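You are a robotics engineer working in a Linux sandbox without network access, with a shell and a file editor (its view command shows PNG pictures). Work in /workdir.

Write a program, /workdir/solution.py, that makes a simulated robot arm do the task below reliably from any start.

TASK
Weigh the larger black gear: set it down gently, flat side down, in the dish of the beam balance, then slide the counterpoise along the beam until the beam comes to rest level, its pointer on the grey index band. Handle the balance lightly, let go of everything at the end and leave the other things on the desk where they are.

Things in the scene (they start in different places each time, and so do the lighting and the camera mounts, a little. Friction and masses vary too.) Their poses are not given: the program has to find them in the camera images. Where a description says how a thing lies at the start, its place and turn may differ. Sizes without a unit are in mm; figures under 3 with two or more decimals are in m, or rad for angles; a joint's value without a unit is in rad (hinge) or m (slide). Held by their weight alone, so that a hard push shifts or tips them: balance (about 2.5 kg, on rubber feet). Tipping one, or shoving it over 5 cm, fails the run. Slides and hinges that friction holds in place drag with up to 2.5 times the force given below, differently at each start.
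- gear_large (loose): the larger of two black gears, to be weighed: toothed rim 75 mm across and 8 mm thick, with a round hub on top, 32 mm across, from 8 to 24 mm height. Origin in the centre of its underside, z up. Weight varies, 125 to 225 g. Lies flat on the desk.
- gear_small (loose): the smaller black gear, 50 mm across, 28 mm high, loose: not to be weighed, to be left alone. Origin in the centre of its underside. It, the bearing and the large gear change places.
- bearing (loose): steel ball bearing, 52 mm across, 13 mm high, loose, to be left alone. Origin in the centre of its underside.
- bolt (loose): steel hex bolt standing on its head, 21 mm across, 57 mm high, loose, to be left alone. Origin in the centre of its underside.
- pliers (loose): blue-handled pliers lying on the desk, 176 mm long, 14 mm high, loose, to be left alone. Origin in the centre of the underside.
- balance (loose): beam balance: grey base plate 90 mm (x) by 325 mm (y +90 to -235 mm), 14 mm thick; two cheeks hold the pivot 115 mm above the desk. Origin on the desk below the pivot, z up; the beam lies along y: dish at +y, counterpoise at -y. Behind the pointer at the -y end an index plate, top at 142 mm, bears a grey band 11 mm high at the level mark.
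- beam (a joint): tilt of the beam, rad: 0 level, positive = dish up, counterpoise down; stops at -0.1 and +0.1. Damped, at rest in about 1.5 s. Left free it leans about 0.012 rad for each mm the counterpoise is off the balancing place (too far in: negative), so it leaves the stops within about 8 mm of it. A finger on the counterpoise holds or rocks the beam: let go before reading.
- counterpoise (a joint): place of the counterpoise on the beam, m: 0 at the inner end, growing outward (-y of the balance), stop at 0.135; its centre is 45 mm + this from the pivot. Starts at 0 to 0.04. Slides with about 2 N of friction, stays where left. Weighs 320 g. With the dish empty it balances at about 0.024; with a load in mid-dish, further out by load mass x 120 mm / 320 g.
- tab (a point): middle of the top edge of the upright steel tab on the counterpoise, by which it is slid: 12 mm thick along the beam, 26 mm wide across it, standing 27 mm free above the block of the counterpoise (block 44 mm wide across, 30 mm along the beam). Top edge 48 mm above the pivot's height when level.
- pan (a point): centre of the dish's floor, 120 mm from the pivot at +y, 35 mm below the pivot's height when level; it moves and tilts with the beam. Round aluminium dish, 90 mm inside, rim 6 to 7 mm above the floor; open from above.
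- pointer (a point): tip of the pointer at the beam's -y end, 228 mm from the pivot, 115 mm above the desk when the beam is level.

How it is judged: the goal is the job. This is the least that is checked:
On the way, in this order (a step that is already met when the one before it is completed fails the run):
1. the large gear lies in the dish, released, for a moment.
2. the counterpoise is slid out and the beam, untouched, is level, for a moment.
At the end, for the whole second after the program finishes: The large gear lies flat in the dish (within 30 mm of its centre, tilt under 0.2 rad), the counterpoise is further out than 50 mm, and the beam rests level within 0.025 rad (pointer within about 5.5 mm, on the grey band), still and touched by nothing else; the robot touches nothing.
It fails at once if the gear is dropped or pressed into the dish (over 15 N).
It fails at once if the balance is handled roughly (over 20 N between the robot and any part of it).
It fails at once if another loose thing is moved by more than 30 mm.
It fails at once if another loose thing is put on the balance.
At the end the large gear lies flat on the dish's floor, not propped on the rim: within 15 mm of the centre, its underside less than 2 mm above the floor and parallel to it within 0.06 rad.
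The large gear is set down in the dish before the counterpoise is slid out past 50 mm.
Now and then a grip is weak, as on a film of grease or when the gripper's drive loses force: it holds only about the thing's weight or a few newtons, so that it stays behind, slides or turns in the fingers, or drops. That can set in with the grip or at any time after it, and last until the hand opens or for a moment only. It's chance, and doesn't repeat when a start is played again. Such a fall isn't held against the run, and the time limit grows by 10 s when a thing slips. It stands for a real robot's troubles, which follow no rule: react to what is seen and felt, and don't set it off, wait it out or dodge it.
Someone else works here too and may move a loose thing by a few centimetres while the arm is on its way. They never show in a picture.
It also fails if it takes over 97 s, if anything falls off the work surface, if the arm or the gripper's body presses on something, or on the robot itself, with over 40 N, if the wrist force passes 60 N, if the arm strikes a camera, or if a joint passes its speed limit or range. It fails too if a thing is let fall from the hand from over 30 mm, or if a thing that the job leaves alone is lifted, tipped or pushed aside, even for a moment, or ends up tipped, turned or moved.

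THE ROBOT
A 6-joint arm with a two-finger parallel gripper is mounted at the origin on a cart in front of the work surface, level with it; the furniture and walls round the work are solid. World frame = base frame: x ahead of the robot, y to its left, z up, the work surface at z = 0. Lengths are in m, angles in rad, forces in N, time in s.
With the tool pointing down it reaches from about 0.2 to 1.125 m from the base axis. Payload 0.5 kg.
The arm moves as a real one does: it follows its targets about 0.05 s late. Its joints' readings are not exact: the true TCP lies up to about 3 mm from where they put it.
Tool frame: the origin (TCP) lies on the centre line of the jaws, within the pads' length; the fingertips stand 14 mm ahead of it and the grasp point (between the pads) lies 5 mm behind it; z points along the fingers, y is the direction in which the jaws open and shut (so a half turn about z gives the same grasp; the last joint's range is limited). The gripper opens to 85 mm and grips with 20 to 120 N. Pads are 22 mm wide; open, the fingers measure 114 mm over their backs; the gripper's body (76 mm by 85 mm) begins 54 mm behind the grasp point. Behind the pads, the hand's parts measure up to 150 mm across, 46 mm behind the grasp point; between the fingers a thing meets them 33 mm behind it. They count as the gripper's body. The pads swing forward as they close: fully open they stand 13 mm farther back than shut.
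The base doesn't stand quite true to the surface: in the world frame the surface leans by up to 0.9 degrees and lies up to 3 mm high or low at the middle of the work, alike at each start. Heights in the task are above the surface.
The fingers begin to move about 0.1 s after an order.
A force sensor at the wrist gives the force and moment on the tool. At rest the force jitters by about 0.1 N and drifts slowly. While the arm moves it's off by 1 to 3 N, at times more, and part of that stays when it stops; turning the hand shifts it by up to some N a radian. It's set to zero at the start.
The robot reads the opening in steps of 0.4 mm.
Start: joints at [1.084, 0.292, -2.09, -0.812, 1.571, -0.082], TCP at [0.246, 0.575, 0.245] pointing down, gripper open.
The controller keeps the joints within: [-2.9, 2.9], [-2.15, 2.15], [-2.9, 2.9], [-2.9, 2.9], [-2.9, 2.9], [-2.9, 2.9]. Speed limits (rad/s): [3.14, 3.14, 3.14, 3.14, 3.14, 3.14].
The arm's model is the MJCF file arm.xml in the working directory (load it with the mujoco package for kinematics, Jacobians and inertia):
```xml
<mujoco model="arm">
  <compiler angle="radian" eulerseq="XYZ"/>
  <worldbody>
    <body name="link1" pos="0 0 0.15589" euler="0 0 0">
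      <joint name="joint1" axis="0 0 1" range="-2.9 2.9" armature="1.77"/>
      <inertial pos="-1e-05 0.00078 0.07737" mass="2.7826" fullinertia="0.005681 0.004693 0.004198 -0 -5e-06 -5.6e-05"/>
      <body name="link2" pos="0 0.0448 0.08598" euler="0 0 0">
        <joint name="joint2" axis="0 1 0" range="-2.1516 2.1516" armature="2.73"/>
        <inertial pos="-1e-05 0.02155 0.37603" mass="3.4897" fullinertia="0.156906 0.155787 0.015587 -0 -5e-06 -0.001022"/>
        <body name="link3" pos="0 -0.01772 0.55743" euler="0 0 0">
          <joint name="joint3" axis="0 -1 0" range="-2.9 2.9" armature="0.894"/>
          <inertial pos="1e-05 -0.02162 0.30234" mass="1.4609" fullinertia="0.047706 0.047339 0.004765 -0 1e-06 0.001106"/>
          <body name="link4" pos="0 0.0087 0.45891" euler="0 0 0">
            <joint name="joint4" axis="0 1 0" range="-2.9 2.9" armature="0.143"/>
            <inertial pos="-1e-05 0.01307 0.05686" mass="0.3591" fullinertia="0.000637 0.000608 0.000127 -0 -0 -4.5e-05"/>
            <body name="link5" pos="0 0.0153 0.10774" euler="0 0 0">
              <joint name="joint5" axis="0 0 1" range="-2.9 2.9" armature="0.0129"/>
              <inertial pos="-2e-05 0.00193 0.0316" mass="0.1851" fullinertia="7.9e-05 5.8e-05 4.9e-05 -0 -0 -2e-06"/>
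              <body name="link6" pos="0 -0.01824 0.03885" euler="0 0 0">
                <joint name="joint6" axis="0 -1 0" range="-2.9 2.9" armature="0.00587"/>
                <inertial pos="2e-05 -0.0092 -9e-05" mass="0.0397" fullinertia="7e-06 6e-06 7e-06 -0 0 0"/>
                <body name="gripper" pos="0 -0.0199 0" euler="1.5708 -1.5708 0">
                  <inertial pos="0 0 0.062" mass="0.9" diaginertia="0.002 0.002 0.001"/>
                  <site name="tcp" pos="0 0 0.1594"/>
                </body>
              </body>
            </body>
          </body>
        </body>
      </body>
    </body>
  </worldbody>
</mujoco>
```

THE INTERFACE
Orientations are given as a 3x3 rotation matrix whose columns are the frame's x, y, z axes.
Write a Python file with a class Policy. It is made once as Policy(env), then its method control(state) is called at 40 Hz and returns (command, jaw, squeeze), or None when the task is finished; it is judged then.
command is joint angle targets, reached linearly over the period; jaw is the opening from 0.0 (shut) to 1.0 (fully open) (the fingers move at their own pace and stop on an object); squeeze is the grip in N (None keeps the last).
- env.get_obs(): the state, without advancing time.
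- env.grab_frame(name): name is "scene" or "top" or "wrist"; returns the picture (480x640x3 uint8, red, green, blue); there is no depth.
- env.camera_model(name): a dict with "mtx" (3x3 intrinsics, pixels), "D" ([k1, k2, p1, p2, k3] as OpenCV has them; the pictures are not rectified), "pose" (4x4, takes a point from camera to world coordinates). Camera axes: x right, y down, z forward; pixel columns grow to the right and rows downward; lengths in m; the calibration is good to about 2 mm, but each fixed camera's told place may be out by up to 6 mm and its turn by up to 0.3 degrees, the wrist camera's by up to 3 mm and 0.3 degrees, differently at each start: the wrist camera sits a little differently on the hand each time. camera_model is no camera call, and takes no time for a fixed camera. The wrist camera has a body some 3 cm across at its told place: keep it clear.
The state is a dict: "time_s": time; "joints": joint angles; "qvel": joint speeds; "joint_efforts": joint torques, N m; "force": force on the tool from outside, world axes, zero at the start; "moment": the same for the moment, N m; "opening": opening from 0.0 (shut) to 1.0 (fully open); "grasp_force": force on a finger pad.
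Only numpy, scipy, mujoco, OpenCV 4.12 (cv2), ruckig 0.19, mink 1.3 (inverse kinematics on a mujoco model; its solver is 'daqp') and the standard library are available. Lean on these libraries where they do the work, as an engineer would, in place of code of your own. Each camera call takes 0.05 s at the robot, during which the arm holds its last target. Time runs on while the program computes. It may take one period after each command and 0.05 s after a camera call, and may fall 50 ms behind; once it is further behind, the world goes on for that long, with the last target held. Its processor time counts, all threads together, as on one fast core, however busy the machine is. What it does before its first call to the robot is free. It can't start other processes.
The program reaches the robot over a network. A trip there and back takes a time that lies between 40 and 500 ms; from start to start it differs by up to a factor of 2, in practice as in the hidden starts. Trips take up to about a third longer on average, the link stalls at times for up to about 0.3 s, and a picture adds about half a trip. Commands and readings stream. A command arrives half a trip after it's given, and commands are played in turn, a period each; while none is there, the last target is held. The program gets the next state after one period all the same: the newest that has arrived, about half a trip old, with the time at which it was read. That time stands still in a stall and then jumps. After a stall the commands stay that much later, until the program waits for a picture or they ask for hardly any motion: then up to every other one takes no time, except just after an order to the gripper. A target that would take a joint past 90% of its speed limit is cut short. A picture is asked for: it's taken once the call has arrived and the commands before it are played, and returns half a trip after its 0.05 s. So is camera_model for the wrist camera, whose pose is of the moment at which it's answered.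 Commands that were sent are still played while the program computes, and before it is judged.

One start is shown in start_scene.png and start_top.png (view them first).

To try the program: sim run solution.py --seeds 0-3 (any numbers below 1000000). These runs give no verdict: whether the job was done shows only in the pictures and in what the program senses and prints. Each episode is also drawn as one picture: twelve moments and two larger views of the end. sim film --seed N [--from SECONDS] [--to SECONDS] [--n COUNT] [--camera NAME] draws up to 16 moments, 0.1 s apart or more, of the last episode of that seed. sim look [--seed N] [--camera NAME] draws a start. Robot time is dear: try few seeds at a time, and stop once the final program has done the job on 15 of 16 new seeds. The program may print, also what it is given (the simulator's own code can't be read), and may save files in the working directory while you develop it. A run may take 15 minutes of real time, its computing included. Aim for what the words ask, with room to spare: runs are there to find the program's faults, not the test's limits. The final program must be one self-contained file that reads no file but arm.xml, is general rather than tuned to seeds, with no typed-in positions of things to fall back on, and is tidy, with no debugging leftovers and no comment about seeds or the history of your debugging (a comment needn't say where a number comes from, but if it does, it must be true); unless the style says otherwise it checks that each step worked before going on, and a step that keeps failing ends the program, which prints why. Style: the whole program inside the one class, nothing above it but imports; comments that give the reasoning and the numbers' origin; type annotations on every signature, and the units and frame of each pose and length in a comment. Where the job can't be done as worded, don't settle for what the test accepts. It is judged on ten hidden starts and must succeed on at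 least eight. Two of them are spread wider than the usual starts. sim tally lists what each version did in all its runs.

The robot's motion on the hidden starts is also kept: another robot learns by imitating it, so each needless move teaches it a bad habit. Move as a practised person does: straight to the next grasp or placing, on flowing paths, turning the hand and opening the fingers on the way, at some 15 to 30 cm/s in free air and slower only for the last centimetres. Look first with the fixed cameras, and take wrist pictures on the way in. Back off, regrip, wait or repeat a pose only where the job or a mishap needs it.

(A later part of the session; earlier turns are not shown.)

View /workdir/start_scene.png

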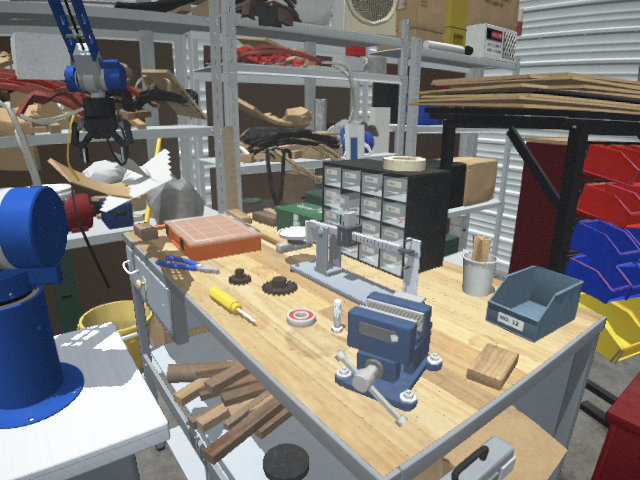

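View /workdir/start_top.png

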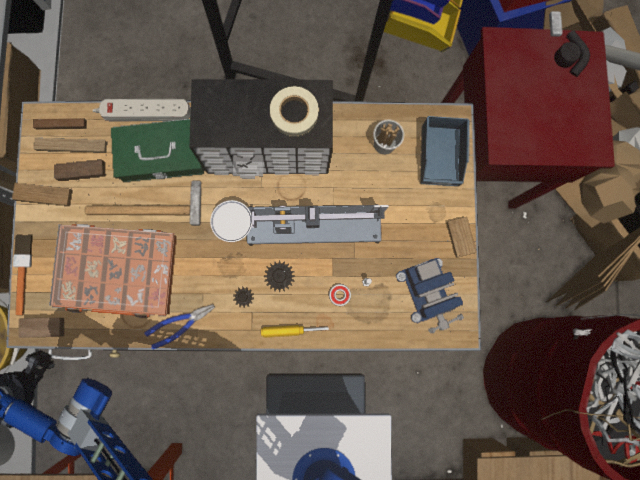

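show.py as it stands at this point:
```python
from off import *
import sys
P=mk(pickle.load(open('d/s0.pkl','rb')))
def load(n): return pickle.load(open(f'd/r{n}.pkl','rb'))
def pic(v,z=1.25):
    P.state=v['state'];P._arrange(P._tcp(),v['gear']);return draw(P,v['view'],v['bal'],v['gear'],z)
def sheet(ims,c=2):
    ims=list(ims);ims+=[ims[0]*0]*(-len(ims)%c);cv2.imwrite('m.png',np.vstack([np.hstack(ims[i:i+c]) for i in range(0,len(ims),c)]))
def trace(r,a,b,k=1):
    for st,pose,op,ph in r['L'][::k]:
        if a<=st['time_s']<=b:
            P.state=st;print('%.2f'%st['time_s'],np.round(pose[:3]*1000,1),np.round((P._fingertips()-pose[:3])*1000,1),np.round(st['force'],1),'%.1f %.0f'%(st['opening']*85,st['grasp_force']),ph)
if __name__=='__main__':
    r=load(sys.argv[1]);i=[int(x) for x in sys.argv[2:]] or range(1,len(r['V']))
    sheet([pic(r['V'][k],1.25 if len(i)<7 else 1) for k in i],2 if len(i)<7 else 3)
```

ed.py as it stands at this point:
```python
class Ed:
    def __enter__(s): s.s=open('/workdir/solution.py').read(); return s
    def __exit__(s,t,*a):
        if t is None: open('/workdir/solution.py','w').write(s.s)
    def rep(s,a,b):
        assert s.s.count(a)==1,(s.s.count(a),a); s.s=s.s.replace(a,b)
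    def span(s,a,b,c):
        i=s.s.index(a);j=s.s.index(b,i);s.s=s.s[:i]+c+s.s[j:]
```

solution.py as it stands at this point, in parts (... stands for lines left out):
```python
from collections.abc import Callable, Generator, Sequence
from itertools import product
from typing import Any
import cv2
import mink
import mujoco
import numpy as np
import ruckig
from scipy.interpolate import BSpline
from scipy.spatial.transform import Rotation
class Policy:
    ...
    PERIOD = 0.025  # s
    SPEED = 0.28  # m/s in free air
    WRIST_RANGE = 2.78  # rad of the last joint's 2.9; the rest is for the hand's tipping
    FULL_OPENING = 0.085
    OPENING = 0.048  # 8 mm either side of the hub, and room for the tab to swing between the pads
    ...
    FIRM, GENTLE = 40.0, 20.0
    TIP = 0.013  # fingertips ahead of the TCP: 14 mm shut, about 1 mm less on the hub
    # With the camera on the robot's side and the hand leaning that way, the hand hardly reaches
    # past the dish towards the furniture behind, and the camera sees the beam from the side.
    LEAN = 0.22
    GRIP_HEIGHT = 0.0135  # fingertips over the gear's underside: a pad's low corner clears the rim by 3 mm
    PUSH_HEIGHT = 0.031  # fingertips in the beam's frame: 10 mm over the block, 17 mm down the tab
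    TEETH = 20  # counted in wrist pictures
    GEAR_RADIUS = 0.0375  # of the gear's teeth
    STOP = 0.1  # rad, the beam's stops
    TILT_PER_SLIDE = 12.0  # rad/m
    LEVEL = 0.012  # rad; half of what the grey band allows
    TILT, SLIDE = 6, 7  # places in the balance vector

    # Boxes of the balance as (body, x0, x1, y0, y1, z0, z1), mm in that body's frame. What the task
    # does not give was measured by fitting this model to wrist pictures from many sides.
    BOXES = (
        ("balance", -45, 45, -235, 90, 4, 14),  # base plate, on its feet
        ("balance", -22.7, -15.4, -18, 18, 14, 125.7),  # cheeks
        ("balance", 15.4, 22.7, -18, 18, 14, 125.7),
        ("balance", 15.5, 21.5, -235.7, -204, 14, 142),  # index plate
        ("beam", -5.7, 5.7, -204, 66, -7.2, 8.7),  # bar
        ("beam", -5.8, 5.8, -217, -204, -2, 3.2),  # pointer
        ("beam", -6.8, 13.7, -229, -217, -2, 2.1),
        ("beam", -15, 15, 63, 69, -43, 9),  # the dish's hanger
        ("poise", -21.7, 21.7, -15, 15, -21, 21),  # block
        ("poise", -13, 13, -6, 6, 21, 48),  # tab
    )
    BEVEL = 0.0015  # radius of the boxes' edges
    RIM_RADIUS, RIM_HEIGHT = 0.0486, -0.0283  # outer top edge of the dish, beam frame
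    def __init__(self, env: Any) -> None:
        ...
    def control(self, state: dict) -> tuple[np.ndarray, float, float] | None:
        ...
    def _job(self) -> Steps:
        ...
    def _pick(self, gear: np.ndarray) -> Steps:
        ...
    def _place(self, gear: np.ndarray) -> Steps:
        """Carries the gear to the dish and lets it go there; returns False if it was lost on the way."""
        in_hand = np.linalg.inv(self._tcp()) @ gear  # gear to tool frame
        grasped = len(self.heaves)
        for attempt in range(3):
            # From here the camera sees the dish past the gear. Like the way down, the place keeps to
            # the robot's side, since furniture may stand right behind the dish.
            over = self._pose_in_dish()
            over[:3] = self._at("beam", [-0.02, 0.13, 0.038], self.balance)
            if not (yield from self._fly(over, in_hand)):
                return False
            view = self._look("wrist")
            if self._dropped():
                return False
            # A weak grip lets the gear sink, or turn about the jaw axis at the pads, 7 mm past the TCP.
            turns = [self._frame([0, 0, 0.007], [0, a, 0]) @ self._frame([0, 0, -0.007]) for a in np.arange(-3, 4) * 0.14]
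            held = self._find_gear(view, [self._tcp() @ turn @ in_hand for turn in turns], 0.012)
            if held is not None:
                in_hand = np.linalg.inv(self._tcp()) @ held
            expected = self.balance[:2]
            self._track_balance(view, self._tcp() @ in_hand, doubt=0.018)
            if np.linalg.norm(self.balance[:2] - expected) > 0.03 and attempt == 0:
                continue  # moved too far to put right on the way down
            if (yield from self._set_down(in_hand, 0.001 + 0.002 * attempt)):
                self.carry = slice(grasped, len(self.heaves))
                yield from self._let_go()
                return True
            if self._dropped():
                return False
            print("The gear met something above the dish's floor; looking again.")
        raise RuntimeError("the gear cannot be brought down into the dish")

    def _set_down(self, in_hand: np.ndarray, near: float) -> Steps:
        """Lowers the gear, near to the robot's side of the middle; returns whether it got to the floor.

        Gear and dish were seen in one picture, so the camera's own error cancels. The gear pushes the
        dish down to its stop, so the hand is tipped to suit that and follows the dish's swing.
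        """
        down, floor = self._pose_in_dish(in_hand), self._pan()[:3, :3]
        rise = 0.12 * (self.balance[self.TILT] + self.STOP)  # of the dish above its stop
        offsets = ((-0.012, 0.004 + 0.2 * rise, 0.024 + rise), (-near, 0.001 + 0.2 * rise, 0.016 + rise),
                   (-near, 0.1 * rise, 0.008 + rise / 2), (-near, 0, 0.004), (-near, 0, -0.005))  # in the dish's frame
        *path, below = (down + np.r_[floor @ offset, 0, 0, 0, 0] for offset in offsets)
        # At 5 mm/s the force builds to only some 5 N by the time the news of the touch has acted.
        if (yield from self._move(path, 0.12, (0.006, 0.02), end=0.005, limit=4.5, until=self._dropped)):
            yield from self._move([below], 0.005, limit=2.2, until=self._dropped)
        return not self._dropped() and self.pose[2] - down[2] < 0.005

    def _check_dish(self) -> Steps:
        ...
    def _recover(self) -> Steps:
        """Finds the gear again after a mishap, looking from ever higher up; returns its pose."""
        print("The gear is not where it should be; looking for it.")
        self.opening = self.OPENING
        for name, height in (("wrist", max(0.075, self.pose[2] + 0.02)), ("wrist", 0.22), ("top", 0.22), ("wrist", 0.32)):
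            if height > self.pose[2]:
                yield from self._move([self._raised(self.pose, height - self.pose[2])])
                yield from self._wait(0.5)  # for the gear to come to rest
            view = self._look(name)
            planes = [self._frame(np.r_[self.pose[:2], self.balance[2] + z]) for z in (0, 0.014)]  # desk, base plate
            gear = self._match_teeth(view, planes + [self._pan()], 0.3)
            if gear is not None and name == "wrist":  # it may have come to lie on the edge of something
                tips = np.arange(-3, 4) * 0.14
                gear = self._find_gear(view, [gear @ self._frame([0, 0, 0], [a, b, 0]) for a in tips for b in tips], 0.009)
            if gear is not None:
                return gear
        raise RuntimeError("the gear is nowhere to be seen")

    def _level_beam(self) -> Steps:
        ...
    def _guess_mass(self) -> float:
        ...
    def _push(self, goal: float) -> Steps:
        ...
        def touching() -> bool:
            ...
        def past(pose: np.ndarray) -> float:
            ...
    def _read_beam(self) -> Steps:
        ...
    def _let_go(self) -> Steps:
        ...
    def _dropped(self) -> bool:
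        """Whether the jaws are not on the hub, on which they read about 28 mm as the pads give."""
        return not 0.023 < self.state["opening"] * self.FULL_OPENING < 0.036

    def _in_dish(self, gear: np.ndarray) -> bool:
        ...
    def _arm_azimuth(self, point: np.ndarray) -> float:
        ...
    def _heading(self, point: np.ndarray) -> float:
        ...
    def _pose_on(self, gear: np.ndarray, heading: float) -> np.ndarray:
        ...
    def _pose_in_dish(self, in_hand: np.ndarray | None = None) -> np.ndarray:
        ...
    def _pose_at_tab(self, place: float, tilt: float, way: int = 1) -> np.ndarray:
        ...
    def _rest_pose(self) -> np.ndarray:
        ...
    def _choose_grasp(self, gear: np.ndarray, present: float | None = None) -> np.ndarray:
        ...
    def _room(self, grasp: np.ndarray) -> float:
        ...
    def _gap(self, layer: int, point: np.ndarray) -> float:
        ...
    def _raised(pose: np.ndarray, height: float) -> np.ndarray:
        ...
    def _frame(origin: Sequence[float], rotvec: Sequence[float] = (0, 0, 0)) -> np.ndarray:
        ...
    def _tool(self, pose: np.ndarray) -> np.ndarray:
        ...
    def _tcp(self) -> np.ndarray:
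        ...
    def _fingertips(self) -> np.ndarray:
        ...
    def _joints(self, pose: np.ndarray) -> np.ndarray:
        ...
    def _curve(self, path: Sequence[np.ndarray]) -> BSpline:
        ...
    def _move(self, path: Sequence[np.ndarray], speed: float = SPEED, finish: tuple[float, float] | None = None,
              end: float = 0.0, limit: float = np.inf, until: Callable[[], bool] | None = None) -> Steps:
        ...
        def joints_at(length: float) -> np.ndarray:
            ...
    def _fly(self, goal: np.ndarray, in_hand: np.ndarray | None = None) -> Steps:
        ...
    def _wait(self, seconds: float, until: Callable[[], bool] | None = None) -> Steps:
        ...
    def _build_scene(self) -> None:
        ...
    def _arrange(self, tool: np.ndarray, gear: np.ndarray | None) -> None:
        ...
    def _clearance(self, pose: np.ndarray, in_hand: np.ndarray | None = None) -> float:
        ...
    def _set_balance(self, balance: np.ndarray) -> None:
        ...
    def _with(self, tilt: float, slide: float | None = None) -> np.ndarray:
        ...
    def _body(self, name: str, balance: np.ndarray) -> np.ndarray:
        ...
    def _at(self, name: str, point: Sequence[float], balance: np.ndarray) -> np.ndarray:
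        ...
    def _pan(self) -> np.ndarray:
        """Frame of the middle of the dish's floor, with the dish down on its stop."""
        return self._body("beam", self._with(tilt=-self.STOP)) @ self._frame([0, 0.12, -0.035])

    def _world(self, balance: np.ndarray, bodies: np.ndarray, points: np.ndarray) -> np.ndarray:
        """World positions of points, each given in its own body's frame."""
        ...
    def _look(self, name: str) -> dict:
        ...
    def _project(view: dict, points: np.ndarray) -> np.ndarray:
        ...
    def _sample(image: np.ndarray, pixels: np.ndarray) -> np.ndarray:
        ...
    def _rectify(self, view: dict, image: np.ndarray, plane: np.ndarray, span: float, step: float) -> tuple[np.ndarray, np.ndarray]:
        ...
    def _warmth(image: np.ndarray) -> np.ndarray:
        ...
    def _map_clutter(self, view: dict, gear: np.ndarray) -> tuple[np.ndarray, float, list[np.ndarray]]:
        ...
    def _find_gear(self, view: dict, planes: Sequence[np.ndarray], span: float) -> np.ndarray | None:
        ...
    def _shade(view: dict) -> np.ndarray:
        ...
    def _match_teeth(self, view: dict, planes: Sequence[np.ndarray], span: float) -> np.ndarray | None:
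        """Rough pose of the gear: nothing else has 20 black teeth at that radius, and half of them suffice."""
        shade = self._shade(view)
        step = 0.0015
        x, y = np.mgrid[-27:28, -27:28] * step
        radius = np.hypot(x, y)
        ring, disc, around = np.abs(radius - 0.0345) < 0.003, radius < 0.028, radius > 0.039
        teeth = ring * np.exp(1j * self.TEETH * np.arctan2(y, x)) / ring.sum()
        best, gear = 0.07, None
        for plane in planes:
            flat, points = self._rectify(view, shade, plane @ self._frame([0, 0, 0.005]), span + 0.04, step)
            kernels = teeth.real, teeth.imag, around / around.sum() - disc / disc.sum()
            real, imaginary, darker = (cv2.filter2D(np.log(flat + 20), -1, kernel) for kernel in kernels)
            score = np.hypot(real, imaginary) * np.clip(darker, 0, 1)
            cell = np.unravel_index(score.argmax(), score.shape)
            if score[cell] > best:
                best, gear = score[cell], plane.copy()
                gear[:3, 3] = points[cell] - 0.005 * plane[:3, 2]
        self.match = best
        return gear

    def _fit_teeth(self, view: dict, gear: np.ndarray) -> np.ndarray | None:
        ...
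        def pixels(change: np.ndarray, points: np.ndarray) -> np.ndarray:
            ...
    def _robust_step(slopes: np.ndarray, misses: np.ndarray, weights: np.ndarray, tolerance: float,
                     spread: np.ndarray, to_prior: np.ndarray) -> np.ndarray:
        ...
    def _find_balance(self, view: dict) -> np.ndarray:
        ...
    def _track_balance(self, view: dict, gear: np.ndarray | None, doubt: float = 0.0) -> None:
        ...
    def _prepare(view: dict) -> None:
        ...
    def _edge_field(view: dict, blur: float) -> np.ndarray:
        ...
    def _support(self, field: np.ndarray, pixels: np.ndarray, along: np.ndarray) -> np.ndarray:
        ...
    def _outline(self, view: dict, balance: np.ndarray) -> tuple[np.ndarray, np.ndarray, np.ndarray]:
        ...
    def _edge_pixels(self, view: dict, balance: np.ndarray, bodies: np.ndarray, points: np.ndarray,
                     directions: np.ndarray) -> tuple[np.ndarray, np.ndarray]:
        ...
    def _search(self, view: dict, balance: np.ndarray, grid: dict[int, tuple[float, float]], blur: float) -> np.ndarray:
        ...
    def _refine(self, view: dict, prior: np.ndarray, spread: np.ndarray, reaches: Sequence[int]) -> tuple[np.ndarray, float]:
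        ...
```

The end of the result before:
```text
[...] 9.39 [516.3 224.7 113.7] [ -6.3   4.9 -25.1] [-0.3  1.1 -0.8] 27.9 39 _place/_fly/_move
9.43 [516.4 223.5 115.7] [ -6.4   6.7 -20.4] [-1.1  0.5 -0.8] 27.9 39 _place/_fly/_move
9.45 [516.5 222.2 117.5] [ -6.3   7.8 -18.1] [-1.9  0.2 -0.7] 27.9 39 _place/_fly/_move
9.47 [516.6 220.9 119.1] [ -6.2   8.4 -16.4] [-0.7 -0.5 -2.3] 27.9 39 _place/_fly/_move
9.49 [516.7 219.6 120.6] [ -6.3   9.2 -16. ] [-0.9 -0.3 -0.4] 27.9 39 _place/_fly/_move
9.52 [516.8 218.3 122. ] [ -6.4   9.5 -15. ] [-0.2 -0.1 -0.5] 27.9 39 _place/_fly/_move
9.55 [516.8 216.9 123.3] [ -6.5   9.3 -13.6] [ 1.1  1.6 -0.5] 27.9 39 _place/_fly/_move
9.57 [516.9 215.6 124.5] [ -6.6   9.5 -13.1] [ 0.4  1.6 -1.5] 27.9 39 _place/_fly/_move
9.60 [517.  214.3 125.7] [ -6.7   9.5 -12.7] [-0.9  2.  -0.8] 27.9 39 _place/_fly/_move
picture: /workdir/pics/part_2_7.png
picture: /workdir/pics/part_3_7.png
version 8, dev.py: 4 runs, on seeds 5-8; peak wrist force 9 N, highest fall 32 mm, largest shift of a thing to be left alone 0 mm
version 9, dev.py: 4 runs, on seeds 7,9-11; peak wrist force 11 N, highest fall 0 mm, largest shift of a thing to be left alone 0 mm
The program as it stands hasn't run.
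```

```bash
cd /workdir; cat > touch.py <<'E'
from show import *
for n in sys.argv[1:]:
    r=load(n);V=r['V'];L=r['L'];ph=[l[3] for l in L]
    I=[i for i in range(1,len(ph)) if ph[i].startswith('_place/_let_go') and ph[i-1]!=ph[i]]
    if not I: continue
    i=I[-1];k=max(j for j,v in enumerate(V) if v['state']['time_s']<L[i][0]['time_s'])
    st=[l[0] for l in L[:i] if l[3]=='_pick/_wait'][-1];P.state=st;a=np.linalg.inv(P._tcp())@V[k-1]['gear']
    P.state=V[k]['state'];ih=a if V[k]['gear'] is None else np.linalg.inv(P._tcp())@V[k]['gear'];P.balance=V[k]['bal'];P.state=L[i+3][0]
    fz=np.array([l[0]['force'][2] for l in L])
    print(n,'shift',np.round((ih-a)[:3,3]*1000,1),np.round((ih-a)[:2,2],2),'touch',np.round((np.linalg.inv(P._pan())@P._tcp()@ih)[:3,3]*1000,1),'F %.1f'%(fz[i-10:i+12].max()-np.median(fz[i-70:i-10])),'open %.1f'%(V[k]['state']['opening']*85))
E
python3 touch.py 6665 4458 4007 5446 2700 2753 6069; python3 -c "
from show import *
sheet([pic(load(6069)['V'][1]),pic(load(6069)['V'][2]),pic(load(2753)['V'][2]),pic(load(2700)['V'][2])]);trace(load(6069),5,6.7,2)"
```

View /workdir/m.png

```text
6665 shift [-0.7  1.3  0.2] [ 0.   -0.01] touch [0.3 0.1 1.8] F 4.9 open 29.5
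4458 shift [-2.4  1.4 -1.2] [ 0.07 -0.03] touch [ 0.7 -0.2  2.7] F 4.2 open 28.3
4007 shift [ 0.6 -0.1  0.5] [ 0.02 -0.01] touch [-0.5  0.   1.3] F 4.8 open 27.9
5446 shift [-1.3 -0.4 -0.1] [ 0.05 -0.  ] touch [0.4 0.2 1.2] F 6.3 open 29.1
2700 shift [ 0.4  0.6 -0.5] [-0.01  0.03] touch [-0.6 -0.3  1.9] F 6.2 open 27.9
2753 shift [-1.  -1.8  0.6] [ 0.02 -0.  ] touch [ 0.1 -0.1  1.6] F 5.5 open 28.7
6069 shift [-2.7  0.8 -4.8] [0.11 0.01] touch [ 0.9 -0.   4.6] F 8.6 open 28.7
5.05 [501.9 249.1   7.7] [-0.1 -0.4 -0.5] [0.  0.2 0.1] 44.6 0 _pick/_wait
5.10 [501.9 249.1   7.7] [-0.1 -0.2 -0.5] [-0.2  0.2  0.2] 37.4 0 _pick/_wait
5.15 [501.9 249.1   7.7] [ 0.1 -0.4 -0.3] [-2.5  0.3  6.3] 29.9 13 _pick/_wait
5.20 [501.9 249.1   7.8] [ 0.2 -0.3 -0.2] [-2.9 -1.4  5.3] 28.7 39 _place/_fly/_move
5.25 [501.9 249.1   8.5] [ 0.2 -0.3 -0.9] [-3.1 -2.   6.5] 28.7 39 _place/_fly/_move
5.30 [501.9 249.1  10.5] [ 0.2 -0.3 -2.9] [-3.3 -1.7  6.5] 28.7 39 _place/_fly/_move
5.34 [501.9 249.1  14.3] [ 0.2 -0.3 -6.7] [-3.2 -1.7  6.6] 28.7 39 _place/_fly/_move
5.40 [501.9 249.1  20.1] [  0.2  -0.3 -12.5] [-3.2 -1.8  6.6] 28.7 39 _place/_fly/_move
5.45 [501.9 249.1  27.9] [  0.2  -0.3 -20.3] [-0.8 -0.4  1.3] 28.7 39 _place/_fly/_move
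5.50 [501.9 249.1  37.7] [ -0.6  -0.6 -29.5] [-0.4 -0.  -3.1] 28.7 39 _place/_fly/_move
5.54 [501.9 249.1  49.4] [ -0.5  -0.6 -38.4] [ 0.7  1.2 -2.3] 28.7 39 _place/_fly/_move
5.60 [502.  249.   62.4] [  0.4  -0.1 -43.7] [-0.2 -0.  -2.4] 28.7 39 _place/_fly/_move
5.65 [502.9 246.9  76. ] [  0.3   2.2 -48.2] [ 0.3  1.4 -3.7] 28.7 39 _place/_fly/_move
5.70 [505.4 241.7  88.6] [ -2.    7.6 -49.8] [-1.  -1.8 -3. ] 28.7 39 _place/_fly/_move
5.74 [509.1 233.7  99.2] [ -5.6  15.6 -50. ] [-0.9 -1.7 -2.6] 28.7 39 _place/_fly/_move
5.79 [513.5 224.2 107.9] [ -9.9  25.2 -45. ] [-0.5 -0.8 -2.5] 28.7 39 _place/_fly/_move
5.85 [518.3 213.7 115.1] [-13.9  33.8 -35.9] [-0.5  0.  -0.5] 28.7 39 _place/_fly/_move
5.90 [523.3 202.9 121.5] [-16.7  38.8 -30. ] [ 0.5  2.2 -0.4] 28.7 39 _place/_fly/_move
5.95 [528.5 191.8 127.3] [-18.7  41.3 -25.8] [ 0.6  0.7 -0.9] 28.7 39 _place/_fly/_move
6.00 [533.6 180.8 132.5] [-20.2  42.  -23.4] [ 0.   0.2 -2.6] 28.7 39 _place/_fly/_move
6.05 [538.3 170.6 137.1] [-20.4  41.4 -21.6] [-0.4 -1.  -2.3] 28.7 39 _place/_fly/_move
6.10 [542.5 161.6 141. ] [-19.5  39.3 -19.8] [-0.7  0.1 -0.2] 28.7 39 _place/_fly/_move
6.15 [545.9 154.1 144. ] [-17.8  35.7 -17.6] [ 1.2  0.1 -0.4] 28.7 39 _place/_fly/_move
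6.20 [548.6 148.3 146.3] [-15.4  30.8 -15.1] [ 0.   0.3 -1.1] 28.7 39 _place/_fly/_move
6.24 [550.5 144.1 147.9] [-13.4  26.8 -13.2] [ 0.8 -1.  -1.6] 28.7 39 _place/_fly/_move
6.29 [551.7 141.6 148.9] [-10.4  20.6 -10.5] [ 0.3 -0.5 -2.3] 28.7 39 _place/_fly/_move
6.35 [552.3 140.4 149.3] [-6.8 13.4 -7.3] [ 0.5 -1.9 -2.5] 28.7 39 _place/_fly/_move
6.40 [552.4 140.1 149.4] [-4.2  8.2 -4.9] [ 0.3 -0.5 -1.7] 28.7 39 _place/_fly/_move
6.45 [552.4 140.  149.4] [-2.2  4.3 -3.1] [-0.2 -0.5 -1.8] 28.7 39 _place/_fly/_move
6.50 [552.4 140.  149.4] [-1.1  2.1 -2. ] [-0.6  0.1 -1.9] 28.7 39 _place/_fly/_wait
6.55 [552.4 140.  149.4] [-0.7  1.  -1.4] [ 0.1  0.4 -1.4] 28.7 39 _place/_fly/_wait
```

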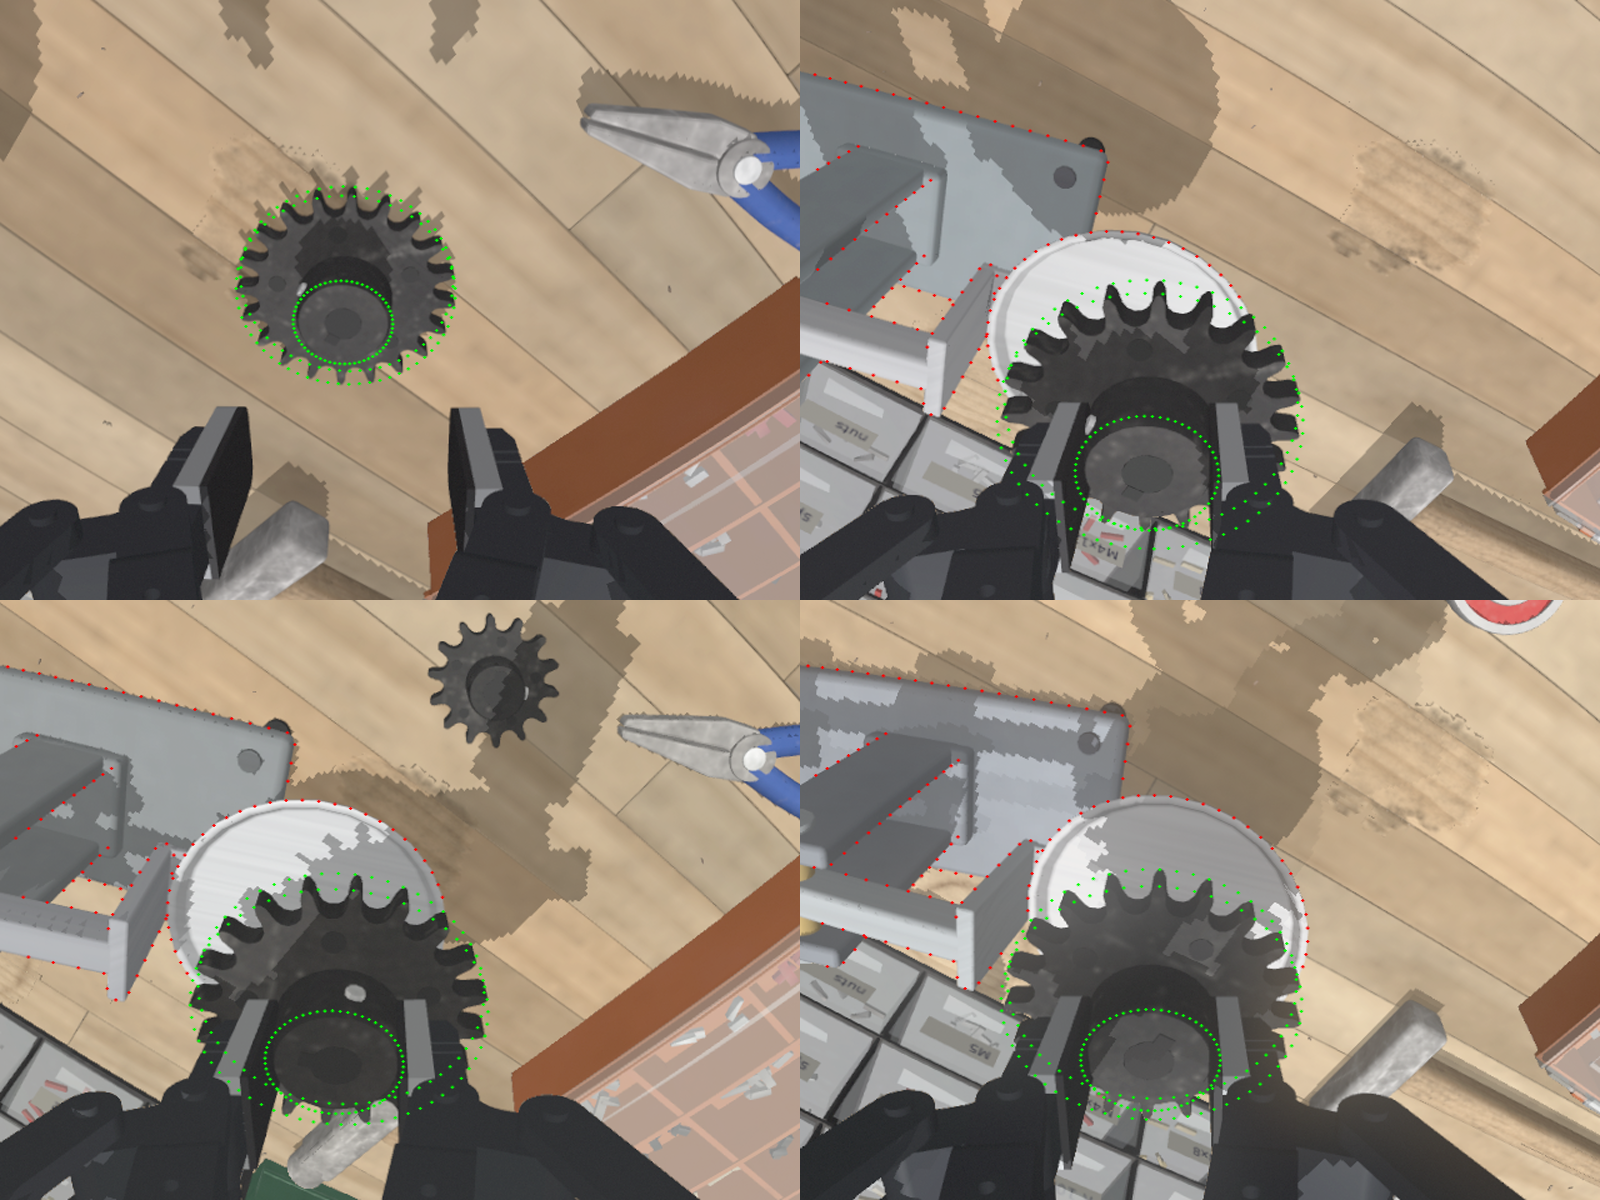

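```bash
cd /workdir; cat > ih.py <<'E'
from show import *
for n in sys.argv[1:]:
    r=load(n);V=r['V'];L=r['L']
    k=[i for i,v in enumerate(V) if v['name']=='wrist' and v['bal'] is not None][0]
    st=[l[0] for l in L if l[3]=='_pick/_wait' and l[0]['time_s']<V[k]['state']['time_s']][-1];P.state=st;a=np.linalg.inv(P._tcp())@V[k-1]['gear']
    P.state=V[k]['state'];T=P._tcp();print(n)
    for t in (-.28,-.14,0,.14,.28):
        pl=T@P._frame([0,0,.007],[0,t,0])@P._frame([0,0,-.007])@a
        g=P._find_gear(V[k]['view'],[pl],.012)
        if g is not None: d=np.linalg.inv(T)@g-a;print('  ',t,'%.3f'%P.match,P.gfit[1],np.round(d[:3,3]*1000,1),np.round(d[:2,2],2),np.round(P.gfit[2]*1000,1) if t==0 else '')
E
python3 ih.py 2984 781 3274 5817 2708 6665 4458 4007 5446 2700 2753 6069
```

```text
2984
   -0.28 0.174 8 [-1.6  1.3 -9.8] [0.27 0.01] 
   -0.14 0.208 11 [-1.4  0.7  1. ] [0.01 0.01] 
   0 0.205 11 [-1.2  0.8  0.4] [0.01 0.  ] [-0.   0.  -0.   0.   0.1  0.  -0.1  0.1  0.1  0.1  0.1  0.1 -0.1  0.1 -0.1 -0.  -0.  -0.  -0.   0.1]
   0.14 0.115 11 [-1.   0.9  0.2] [0.   0.01] 
   0.28 0.103 7 [1.6 1.  0.1] [-0.15  0.01] 
781
   -0.28 0.090 11 [-2.3 -1.3 -2. ] [ 0.21 -0.02] 
   -0.14 0.122 9 [-1.  -1.2 -5.5] [ 0.14 -0.01] 
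   0 0.149 11 [-0.5 -1.5  1. ] [-0.01  0.01] [-0.  -0.  -0.  -0.   0.1 -0.1  0.1  0.1  0.1 -0.1 -0.3 -0.3  0.3  0.1  0.3 -0.   0.  -0.  -0.  -0. ]
   0.14 0.100 11 [ 0.3 -1.6  1.8] [-0.07  0.02] 
   0.28 0.089 10 [ 1.7 -1.7  2.2] [-0.16  0.03] 
3274
   -0.28 0.162 11 [-3.8  0.6 -0.4] [0.2  0.02] 
   -0.14 0.234 10 [-3.   0.8 -2.2] [ 0.15 -0.01] 
   0 0.248 11 [-1.1  0.8 -0.5] [-0.03 -0.01] [-0.  -0.  -0.  -0.  -0.  -0.  -0.1  0.1  0.3 -0.1 -0.1 -0.1 -0.1 -0.1  0.1  0.9  0.1  0.  -0.  -0. ]
   0.14 0.168 11 [-0.6  0.9  0. ] [-0.06 -0.02] 
   0.28 0.145 9 [0.8 1.  0.7] [-0.15 -0.02] 
5817
   -0.28 0.095 8 [-2.1  0.4  1.1] [0.25 0.03] 
   -0.14 0.101 9 [-0.5  0.7 -0.9] [0.12 0.03] 
   0 0.147 11 [0.3 1.3 6.6] [-0.05 -0.04] [-0.  -0.  -0.1 -0.  -0.  -0.   2.1 -0.1 -0.1  0.3 -0.1  0.1  0.1  0.1 -0.1 -0.3 -0.1 -0.   6.5 -0. ]
   0.14 0.126 11 [0.6 1.2 5.9] [-0.06 -0.03] 
   0.28 0.097 12 [2.4 1.7 6.6] [-0.16 -0.07] 
2708
   -0.28 0.133 9 [ -3.    0.6 -11. ] [ 0.26 -0.01] 
   -0.14 0.179 8 [-3.5  0.6 -4.5] [ 0.13 -0.01] 
   0 0.178 10 [-2.6  0.1 -0.1] [-0.  0.] [ -0.   -0.   -0.   -0.   -0.   -0.   -0.1  -0.1  -0.1  -0.1  -0.1  -0.1  -0.1  -0.1  -0.1   0.1  -0.  -10.5  -0.   -0. ]
   0.14 0.133 10 [-1.9  0.4  1.4] [-0.07 -0.02] 
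6665
   -0.28 0.168 8 [-1.5  1.6 -8.4] [0.25 0.01] 
   -0.14 0.219 8 [-0.8  1.2 -6.9] [0.13 0.02] 
   0 0.226 9 [-1.1  1.5  1.3] [ 0.01 -0.02] [ -0.   -0.   -0.   -0.   -0.   -0.    2.1  -0.1  -0.1   0.1   0.1   0.1   0.1   0.1   0.1  -0.1  -0.  -10.5  -0.    0. ]
   0.14 0.163 11 [-0.2  1.7  2.5] [-0.06 -0.03] 
   0.28 0.140 13 [0.8 1.3 0.3] [-0.09  0.01] 
4458
   -0.28 0.169 8 [-3.8  0.9 -3.3] [ 0.26 -0.03] 
   -0.14 0.227 11 [-1.6  1.2 -0.6] [ 0.01 -0.03] 
   0 0.212 11 [-1.4  1.2 -1. ] [-0.   -0.01] [-0.  -0.  -0.1 -0.  -0.  -0.   0.7 -0.1  0.1 -0.  -0.   0.1  0.1 -0.1 -0.1  0.1  0.1  0.1 -0.  -0. ]
   0.14 0.167 11 [-1.4  1.2 -1.2] [-0.   -0.02] 
   0.28 0.163 9 [ 0.2  1.3 -0.5] [-0.1   0.03] 
4007
   -0.28 0.190 12 [-1.3 -0.2 -0.6] [0.22 0.  ] 
   -0.14 0.249 13 [ 0.6 -0.1  0.5] [ 0.02 -0.01] 
   0 0.245 13 [ 0.7 -0.   0.3] [ 0.01 -0.  ] [-0.1  0.1  0.1  0.1  0.1 -0.1  0.1  0.1  0.1 -0.1 -0.   0.  -0.  -0.   0.1 -0.  -0.  -0.  -0.1  0.1]
   0.14 0.157 13 [ 1.  -0.  -0.2] [ 0. -0.] 
   0.28 0.119 12 [ 2.2  0.  -0.2] [-0.08  0.  ] 
5446
   -0.28 0.192 10 [-2.7 -0.5 -1.4] [0.24 0.  ] 
   -0.14 0.261 12 [-1.2 -0.5 -0.1] [ 0.05 -0.  ] 
   0 0.251 13 [-0.7 -0.5 -0. ] [ 0.01 -0.  ] [-0.   0.1 -0.  -0.  -0.  -0.  -0.1 -0.1  0.1 -0.1  0.1 -0.1  0.1  0.1 -0.1  0.1 -0.1 -0.1 -0.   0. ]
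   0.14 0.166 11 [ 1.5 -0.3  1.2] [-0.13 -0.01] 
   0.28 0.144 12 [ 0.7 -0.3 -0.5] [-0.09 -0.  ] 
2700
   -0.28 0.087 10 [-1.8  0.5 -3.3] [0.25 0.04] 
   -0.14 0.109 11 [-0.   0.6  0.3] [0.01 0.03] 
   0 0.119 12 [0.1 0.7 0. ] [0.   0.03] [-0.  -0.  -0.  -0.  -0.1 -0.  -0.   0.   0.1  0.1  0.1 -0.1  0.1  0.1  0.1  0.1  0.1  0.1 -0.   0.7]
   0.14 0.093 11 [ 0.6  0.6 -1.3] [-0.02  0.04] 
   0.28 0.083 10 [ 2.1  0.5 -1.6] [-0.11  0.02] 
2753
   -0.28 0.167 11 [-2.7 -1.7 -1.5] [ 0.21 -0.01] 
   -0.14 0.199 14 [-1.  -1.8  0.4] [ 0.02 -0.01] 
   0 0.174 14 [-1.  -1.8  0.5] [0.01 0.  ] [-0.  -0.1  0.1 -0.  -0.  -0.   0.1 -0.3  0.1  0.1 -0.1 -0.1 -0.1 -0.1  0.1 -0.1 -0.1 -0.1 -0.  -0. ]
   0.14 0.151 14 [-0.7 -1.8 -0.2] [0.   0.01] 
   0.28 0.139 11 [ 0.7 -1.6  0.6] [-0.1  -0.01] 
6069
   -0.28 0.248 8 [-3.5  0.7 -6.3] [0.23 0.01] 
   -0.14 0.283 10 [-2.8  0.6 -4. ] [0.1  0.03] 
   0 0.265 11 [-2.   0.9 -1. ] [-0.  0.] [-0.  -0.  -0.  -0.  -0.  -0.   6.5 -0.1  0.1  0.1  0.1  0.1  0.1 -0.1 -0.1 -0.1  0.3  0.1  0.  -0. ]
   0.14 0.183 11 [-1.3  0.9 -0.5] [-0.05 -0.01] 
   0.28 0.156 7 [ 1.   1.1 -1.8] [-0.16 -0.01]
```

```bash
cd /workdir; python3 - <<'E'
from ed import Ed
with Ed() as e:
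    e.rep("@ self._frame([0, 0, -0.007]) for a in np.arange(-3, 4) * 0.14]","@ self._frame([0, 0, -0.007]) for a in self.TURNS]")
    e.rep("                tips = np.arange(-3, 4) * 0.14\n","")
    e.rep("for a in tips for b in tips]","for a, b in product(self.TURNS, repeat=2)]")
    e.rep("    STOP = 0.1","    TURNS = (0.0, -0.14, 0.14, -0.28, 0.28, -0.42, 0.42)  # tried for a gear that may not lie flat\n    STOP = 0.1")
    e.rep("        for plane in planes:\n            flat,","        for rank, plane in enumerate(planes):\n            flat,")
    e.rep("            score = np.hypot(real, imaginary) * np.clip(darker, 0, 1)\n","            # The first plane is the expected one; another has to match clearly better.\n            score = np.hypot(real, imaginary) * np.clip(darker, 0, 1) * (0.8 if rank else 1.0)\n")
    e.rep('''with the dish down on its stop."""
        return self._body("beam", self._with(tilt=-self.STOP)) @ self._frame([0, 0.12, -0.035])''','''with the dish down on its stop.

        The floor is 35 mm below the pivot, but the gear is felt to land 1.5 mm above where the fit puts that.
        """
        return self._body("beam", self._with(tilt=-self.STOP)) @ self._frame([0, 0.12, -0.0335])''')
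    e.rep("0.023 < self.state","0.019 < self.state")
    e.rep("self._set_down(in_hand, 0.001 + 0.002 * attempt)","self._set_down(in_hand, attempt)")
    e.rep('''in_hand: np.ndarray, near: float) -> Steps:
        """Lowers the gear, near to the robot's side of the middle; returns whether it got to the floor.''','''in_hand: np.ndarray, attempt: int) -> Steps:
        """Lowers the gear into the dish; returns whether it got to the floor.''')
    e.rep("        offsets = ((-0.012","        near = 0.001 + 0.002 * attempt  # towards the robot, further if something behind the dish was in the way\n        offsets = ((-0.012")
    e.rep("self.pose[2] - down[2] < 0.005","self.pose[2] - down[2] < 0.005 + 0.003 * attempt")
E
cat > mv.py <<'E'
from show import *
rng=np.random.default_rng(0);bad=0
for n in (2984,781,3274,5817,2708,6665,4458,4007,5446,2700,2753,6069):
    r=load(n);V=r['V'];k=[i for i,v in enumerate(V) if v['name']=='wrist' and v['bal'] is not None][0]
    for j,d in ((k,.018),(k+1,.006)):
      for t in range(3):
        v=V[j];P.state=v['state'];a=rng.uniform(0,6.3);m=rng.uniform(.015,.045);P.balance=v['prior'].copy();P.balance[:2]=v['bal'][:2]+m*np.array([np.cos(a),np.sin(a)]);P.balance[5]+=rng.uniform(-.08,.08)
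        if j>k: P.balance[6]=-.1
        try: P._track_balance(v['view'],v['gear'] if j==k else P._pan(),d);e=(P.balance-v['bal'])
        except RuntimeError: e=np.ones(8)
        if np.abs(e[:3]).max()>.003 or abs(e[6])>.015: print(n,j,round(m,3),e,P.fit)
E
python3 mv.py
cat > inj.py <<'E'

Log=Policy
class Policy(Log):
    done=0
    def control(s,st):
        r=super().control(st)
        if r is None: return r
        n=int(abs(s.V[0]['view']['pose'][0,3])*1e7)%10000;ph=s.L[-1][3];d=np.linalg.norm(s._fingertips()[:2]-s._pan()[:2,3]) 
        D=INJECT.get(n)
        if s.done==0 and D and ph.startswith('_place/_fly') and d<D: s.done=1;s.say('DROP',d)
        if 0<s.done<7: s.done+=1;return r[0],.42,r[2]
        return r
E
(cat solution.py tail.py inj.py; echo "INJECT={5446:.03,2700:.075,3274:.045,2753:.13}") > dev.py; sim run dev.py --seeds 8-10;  sim run dev.py --seeds 2
```

```text
3274 2 0.042 [1. 1. 1. 1. 1. 1. 1. 1.] 0.55
3274 2 0.032 [ 0.0001  0.     -0.0025  0.0006 -0.0054 -0.0084  0.0564  0.    ] 0.554728627204895
6665 2 0.044 [ 0.0009 -0.0007 -0.0032  0.0055  0.0062 -0.0095  0.0079  0.    ] 0.5681886672973633
4458 2 0.037 [ 0.0008 -0.0006 -0.0033  0.0046  0.008  -0.0091  0.0133  0.    ] 0.5842395424842834
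4458 2 0.03 [ 0.0008 -0.0006 -0.0032  0.0048  0.0074 -0.0087  0.0142  0.    ] 0.5844588279724121
seed 8: ran (29.02 s, 1.14 s of it while the program computed)
  peaks (forces smoothed over 0.04 s; joint_speed as a share of its limit): {'wrist_N': 6.54, 'joint_speed': 0.33}; upsets: ['gear_large was moved 16 mm at 3.6 s']
  printed:
    [0.22] top [ 0.5746  0.0749 -0.0001 -0.0005  0.0013  0.1529 -0.0999  0.0054] 0.87
    [0.22] in dish [-124.8786 -179.4147  -88.1109] [-0.0013 -0.1001]
    [0.22] grasp [ 0.462  -0.0145  0.0135 -2.5386 -0.      0.      0.22  ] turn -1 room 0.03
    [4.64] gear (array([ 0.4695, -0.0023, -0.0008]), array([0.0199, 0.0195])) 0.408 [ 0.0005  0.0007 -0.0008 -0.0195  0.0199] 19
    [4.64] grasp [ 0.4698 -0.002   0.0127 -2.5386 -0.0195  0.0199  0.22  ] turn -1 room 0.03
    [7.57] DROP 0.029155961683318625
    The gear is not where it should be; looking for it.
    [9.28] gear (array([0.5451, 0.1962, 0.0694]), array([0.0849, 0.0753])) 0.305 [ 0.0002 -0.0003  0.0007  0.0384  0.0942] 20
    [9.28] in dish [-10.7568   8.2356   0.7171] [ 0.0941 -0.0383]
    [9.28] grasp [ 0.5462  0.1972  0.0829 -2.5226 -0.0753  0.0849  0.22  ] turn -1 room 0.007
    [10.34] gear (array([0.5447, 0.1962, 0.0681]), array([0.093, 0.07 ])) 0.325 [ 0.0018  0.0007 -0.0014  0.0064  0.0072] 20
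    [10.34] grasp [ 0.546   0.1972  0.0815 -2.5224 -0.07    0.093   0.22  ] turn -1 room 0.006
    [13.06] gear (array([0.5359, 0.2023, 0.1289]), array([-0.026 ,  0.0968])) 0.222 [ 0.0006 -0.0008  0.0012  0.0015 -0.0107] 12
    [13.06] bal [ 0.5735  0.0733 -0.0013 -0.0156  0.0089  0.1467 -0.1023  0.0054] 0.91
    [17.23] bal [ 0.5743  0.0733 -0.0014 -0.0183  0.0072  0.1471 -0.0978  0.0063] 0.85
    [17.23] gear (array([0.5581, 0.1889, 0.0662]), array([-0.0042,  0.1234])) 0.319 [ 0.0008  0.0015 -0.0001 -0.0059  0.0042] 19
    [17.23] in dish [ 0.2972 -0.4911 -0.1271] [0.0042 0.0059]
    [17.23] mass 0.1496399721996306 80.11498957486148
    [22.08] bal [ 0.5735  0.0746 -0.0027 -0.0146  0.0118  0.1475 -0.0668  0.0797] 0.88
    [22.40] bal [ 0.5734  0.0746 -0.0028 -0.0144  0.0119  0.1476 -0.0667  0.0797] 0.89
    [26.02] bal [ 0.5735  0.0746 -0.0028 -0.014   0.0118  0.1475 -0.0023  0.085 ] 0.91
    [26.46] bal [ 0.5735  0.0746 -0.0028 -0.014   0.0117  0.1475 -0.0021  0.085 ] 0.92
    [27.43] bal [ 0.5739  0.0743 -0.0027 -0.0154  0.0097  0.147  -0.0004  0.0851] 0.87
    The beam rests level (-0.000 rad), the counterpoise at 85.1 mm.
    [27.43] saved d/r5446.pkl
seed 9: ran (11.81 s, 0.71 s of it while the program computed)
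  peaks (forces smoothed over 0.04 s; joint_speed as a share of its limit): {'wrist_N': 9.78, 'joint_speed': 0.45}; upsets: ['gear_large was moved 22 mm at 3.1 s']
  printed:
    [0.16] top [ 0.6255  0.0373  0.0001 -0.0004  0.0004  0.3467  0.0739  0.0306] 0.85
    [0.16] in dish [-153.3948 -122.3871  -82.5187] [-0.0006 -0.1001]
    [0.16] grasp [ 0.486  -0.028   0.0135 -2.4197 -0.      0.      0.22  ] turn -1 room 0.03
    [4.18] gear (array([ 0.4557, -0.0426,  0.0011]), array([0.0212, 0.0305])) 0.207 [ 0.0002 -0.0006  0.0011 -0.0305  0.0212] 20
    [4.18] grasp [ 0.456  -0.0422  0.0146 -2.0197 -0.0305  0.0212  0.22  ] turn -1 room 0.03
    [7.12] DROP 0.06764817660768221
    The gear is not where it should be; looking for it.
    [8.88] gear (array([0.5634, 0.14  , 0.0699]), array([0.0516, 0.1535])) 0.142 [-0.0005  0.0006  0.0003 -0.0274  0.1003] 18
    [8.88] in dish [-23.5095   1.6113   0.3046] [0.1002 0.0274]
    [8.88] grasp [ 0.5641  0.1421  0.0832 -2.0197 -0.1535  0.0516  0.22  ] turn -1 room -0.011
    [10.29] gear (array([0.5636, 0.1381, 0.0699]), array([0.0561, 0.1624])) 0.167 [ 0.      0.0002 -0.0003 -0.007   0.0073] 20
    [10.29] grasp [ 0.5643  0.1403  0.0832 -1.8197 -0.1624  0.0561  0.22  ] turn -1 room -0.011
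    Giving up: the gear lies too far under the balance for the hand to reach it
    [10.29] saved d/r2700.pkl
seed 10: ran (29.7 s, 1.12 s of it while the program computed)
  peaks (forces smoothed over 0.04 s; joint_speed as a share of its limit): {'wrist_N': 10.76, 'joint_speed': 0.33}
  printed:
    [0.18] top [ 0.569   0.1027 -0.0003 -0.      0.0006  0.4013 -0.1007  0.0122] 0.76
    [0.18] in dish [-138.543  -168.6235  -86.7064] [-0.0005 -0.0997]
    [0.18] grasp [ 0.465  -0.007   0.0135 -2.4899 -0.      0.      0.22  ] turn -1 room 0.03
    [4.28] gear (array([ 0.4643, -0.0139, -0.0013]), array([0.0277, 0.0201])) 0.308 [ 0.0013  0.0011 -0.0013 -0.0202  0.0277] 20
    [4.28] grasp [ 0.4646 -0.0137  0.0122 -2.4899 -0.0201  0.0277  0.22  ] turn -1 room 0.03
    [7.02] DROP 0.11877498106289658
    The gear is not where it should be; looking for it.
    [9.04] gear (array([0.5108, 0.2075, 0.0682]), array([0.0729, 0.1033])) 0.319 [-0.0001  0.0008 -0.0009  0.0326  0.1072] 20
    [9.04] in dish [-12.5955   3.2656  -0.9164] [ 0.107  -0.0326]
    [9.04] grasp [ 0.5118  0.2089  0.0816 -2.4867 -0.1033  0.0729  0.22  ] turn -1 room 0.004
    [10.20] gear (array([0.5107, 0.207 , 0.0674]), array([0.0746, 0.1016])) 0.315 [ 0.0018  0.0001 -0.0009  0.0022  0.0009] 20
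    [10.20] grasp [ 0.5117  0.2084  0.0807 -2.4876 -0.1016  0.0746  0.22  ] turn -1 room 0.003
    [14.19] gear (array([0.501 , 0.2155, 0.1273]), array([-0.053 ,  0.1031])) 0.22 [ 0.0012 -0.0001 -0.0001 -0.0136 -0.0082] 14
    [14.19] bal [ 0.5698  0.0956 -0.0026 -0.0202  0.0045  0.4009 -0.0995  0.0122] 0.87
    [18.21] bal [ 0.5696  0.0952 -0.0039 -0.0228  0.005   0.4    -0.1004  0.0128] 0.78
    [18.21] gear (array([0.5242, 0.2019, 0.0648]), array([-0.0312,  0.1309])) 0.321 [ 0.0008  0.0005  0.001  -0.0141  0.0089] 20
    [18.21] in dish [-1.1636 -1.5182  1.0429] [0.0089 0.0141]
    [18.21] mass 0.21 102.75
    [23.02] bal [ 0.569   0.0963 -0.0057 -0.0225  0.0095  0.4001 -0.0501  0.1016] 0.84
    [23.38] bal [ 0.569   0.0962 -0.0057 -0.0225  0.0096  0.4001 -0.0529  0.1016] 0.84
    [26.83] bal [ 0.569   0.0963 -0.0058 -0.0223  0.0099  0.4002  0.      0.106 ] 0.86
    [27.19] bal [ 0.5689  0.0963 -0.0057 -0.0222  0.0099  0.4003 -0.0016  0.106 ] 0.86
    [28.17] bal [ 0.5689  0.0959 -0.0056 -0.0217  0.0075  0.4     0.0021  0.1061] 0.81
    The beam rests level (+0.002 rad), the counterpoise at 106.1 mm.
    [28.17] saved d/r2753.pkl
seed 8 drawn, picture: /workdir/pics/film_22_8.png
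seed 9 drawn, picture: /workdir/pics/film_22_9.png
seed 10 drawn, picture: /workdir/pics/film_22_10.png
3 run
seed 2: ran (34.84 s, 1.36 s of it while the program computed)
  peaks (forces smoothed over 0.04 s; joint_speed as a share of its limit): {'wrist_N': 8.09, 'joint_speed': 0.36}; upsets: ['gear_large was moved 19 mm at 2.6 s']
  printed:
    [0.16] top [ 0.6333  0.0375 -0.0001 -0.0008 -0.0001  0.0023 -0.0481  0.0198] 0.82
    [0.16] in dish [-160.577     2.8325  -69.5973] [ 0.0001 -0.1006]
    [0.16] grasp [ 0.4725  0.149   0.0135 -2.5776 -0.      0.      0.22  ] turn -1 room 0.03
    [3.78] gear (array([ 0.4822,  0.1382, -0.003 ]), array([0.0125, 0.0257])) 0.345 [ 0.0012  0.0002 -0.003  -0.0257  0.0125] 20
    [3.78] grasp [ 0.4824  0.1385  0.0105 -2.5776 -0.0257  0.0125  0.22  ] turn -1 room 0.03
    [6.16] DROP 0.043846148894015745
    The gear is not where it should be; looking for it.
    [7.79] gear (array([0.6188, 0.165 , 0.0687]), array([0.0654, 0.0371])) 0.282 [-0.0002  0.      0.0003  0.0637  0.0657] 20
    [7.79] in dish [-14.2046  11.5393   0.3174] [ 0.0656 -0.0636]
    [7.79] grasp [ 0.6197  0.1655  0.0822 -2.5991 -0.0371  0.0654  0.22  ] turn -1 room 0.001
    [8.81] gear (array([0.6189, 0.1651, 0.0685]), array([0.0652, 0.0328])) 0.319 [ 0.0006  0.0005 -0.0002  0.0043 -0.0002] 20
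    [8.81] grasp [ 0.6198  0.1655  0.082  -2.5991 -0.0328  0.0652  0.22  ] turn -1 room 0.001
    The gear is not where it should be; looking for it.
    [13.39] gear (array([0.6191, 0.1651, 0.0688]), array([0.0666, 0.045 ])) 0.292 [0.0001 0.0001 0.0004 0.0557 0.0668] 20
    [13.39] in dish [-13.9008  11.6002   0.4075] [ 0.0668 -0.0557]
    [13.39] grasp [ 0.62    0.1657  0.0822 -2.5991 -0.045   0.0666  0.22  ] turn -1 room 0.001
    [14.39] gear (array([0.6192, 0.1649, 0.0683]), array([0.0693, 0.0322])) 0.315 [ 0.0006  0.0003 -0.0005  0.0128  0.0027] 20
    [14.39] grasp [ 0.6202  0.1653  0.0817 -2.5991 -0.0322  0.0693  0.22  ] turn -1 room 0.0
    [18.45] gear (array([0.6124, 0.1689, 0.1346]), array([0.0169, 0.1024])) 0.237 [ 0.0006  0.0002  0.0002 -0.0026  0.0188] 11
    [18.45] bal [ 0.627   0.0343 -0.002  -0.0163  0.0081 -0.0012 -0.0494  0.0198] 0.81
    [22.73] bal [ 0.6268  0.034  -0.0023 -0.0198  0.0104 -0.0023 -0.0954  0.0208] 0.83
    [22.73] gear (array([0.6279, 0.1514, 0.0658]), array([0.0173, 0.1146])) 0.265 [0.0006 0.0003 0.0008 0.0049 0.0067] 18
    [22.73] in dish [ 0.1079 -0.1756  0.7553] [ 0.0067 -0.0049]
    [22.73] mass 0.21 102.75
    [27.77] bal [ 0.6277  0.0353 -0.0034 -0.0154  0.0136 -0.0027 -0.0193  0.1021] 0.89
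    [28.12] bal [ 0.6277  0.0353 -0.0034 -0.0151  0.0137 -0.0025 -0.0232  0.1021] 0.89
    [28.48] bal [ 0.6277  0.0353 -0.0034 -0.0151  0.0138 -0.0026 -0.0192  0.1021] 0.89
    [28.84] bal [ 0.6277  0.0353 -0.0034 -0.0151  0.0138 -0.0026 -0.0173  0.1021] 0.89
    [32.01] bal [ 0.6277  0.0353 -0.0034 -0.015   0.0136 -0.0025 -0.0092  0.1029] 0.9
    [32.37] bal [ 0.6277  0.0353 -0.0034 -0.015   0.0137 -0.0025 -0.0091  0.1029] 0.9
    [33.33] bal [ 0.6275  0.0352 -0.0034 -0.015   0.0123 -0.0029 -0.0097  0.1029] 0.86
    The beam rests level (-0.010 rad), the counterpoise at 102.9 mm.
    [33.33] saved d/r3274.pkl
seed 2 drawn, picture: /workdir/pics/film_23_2.png
1 run
```

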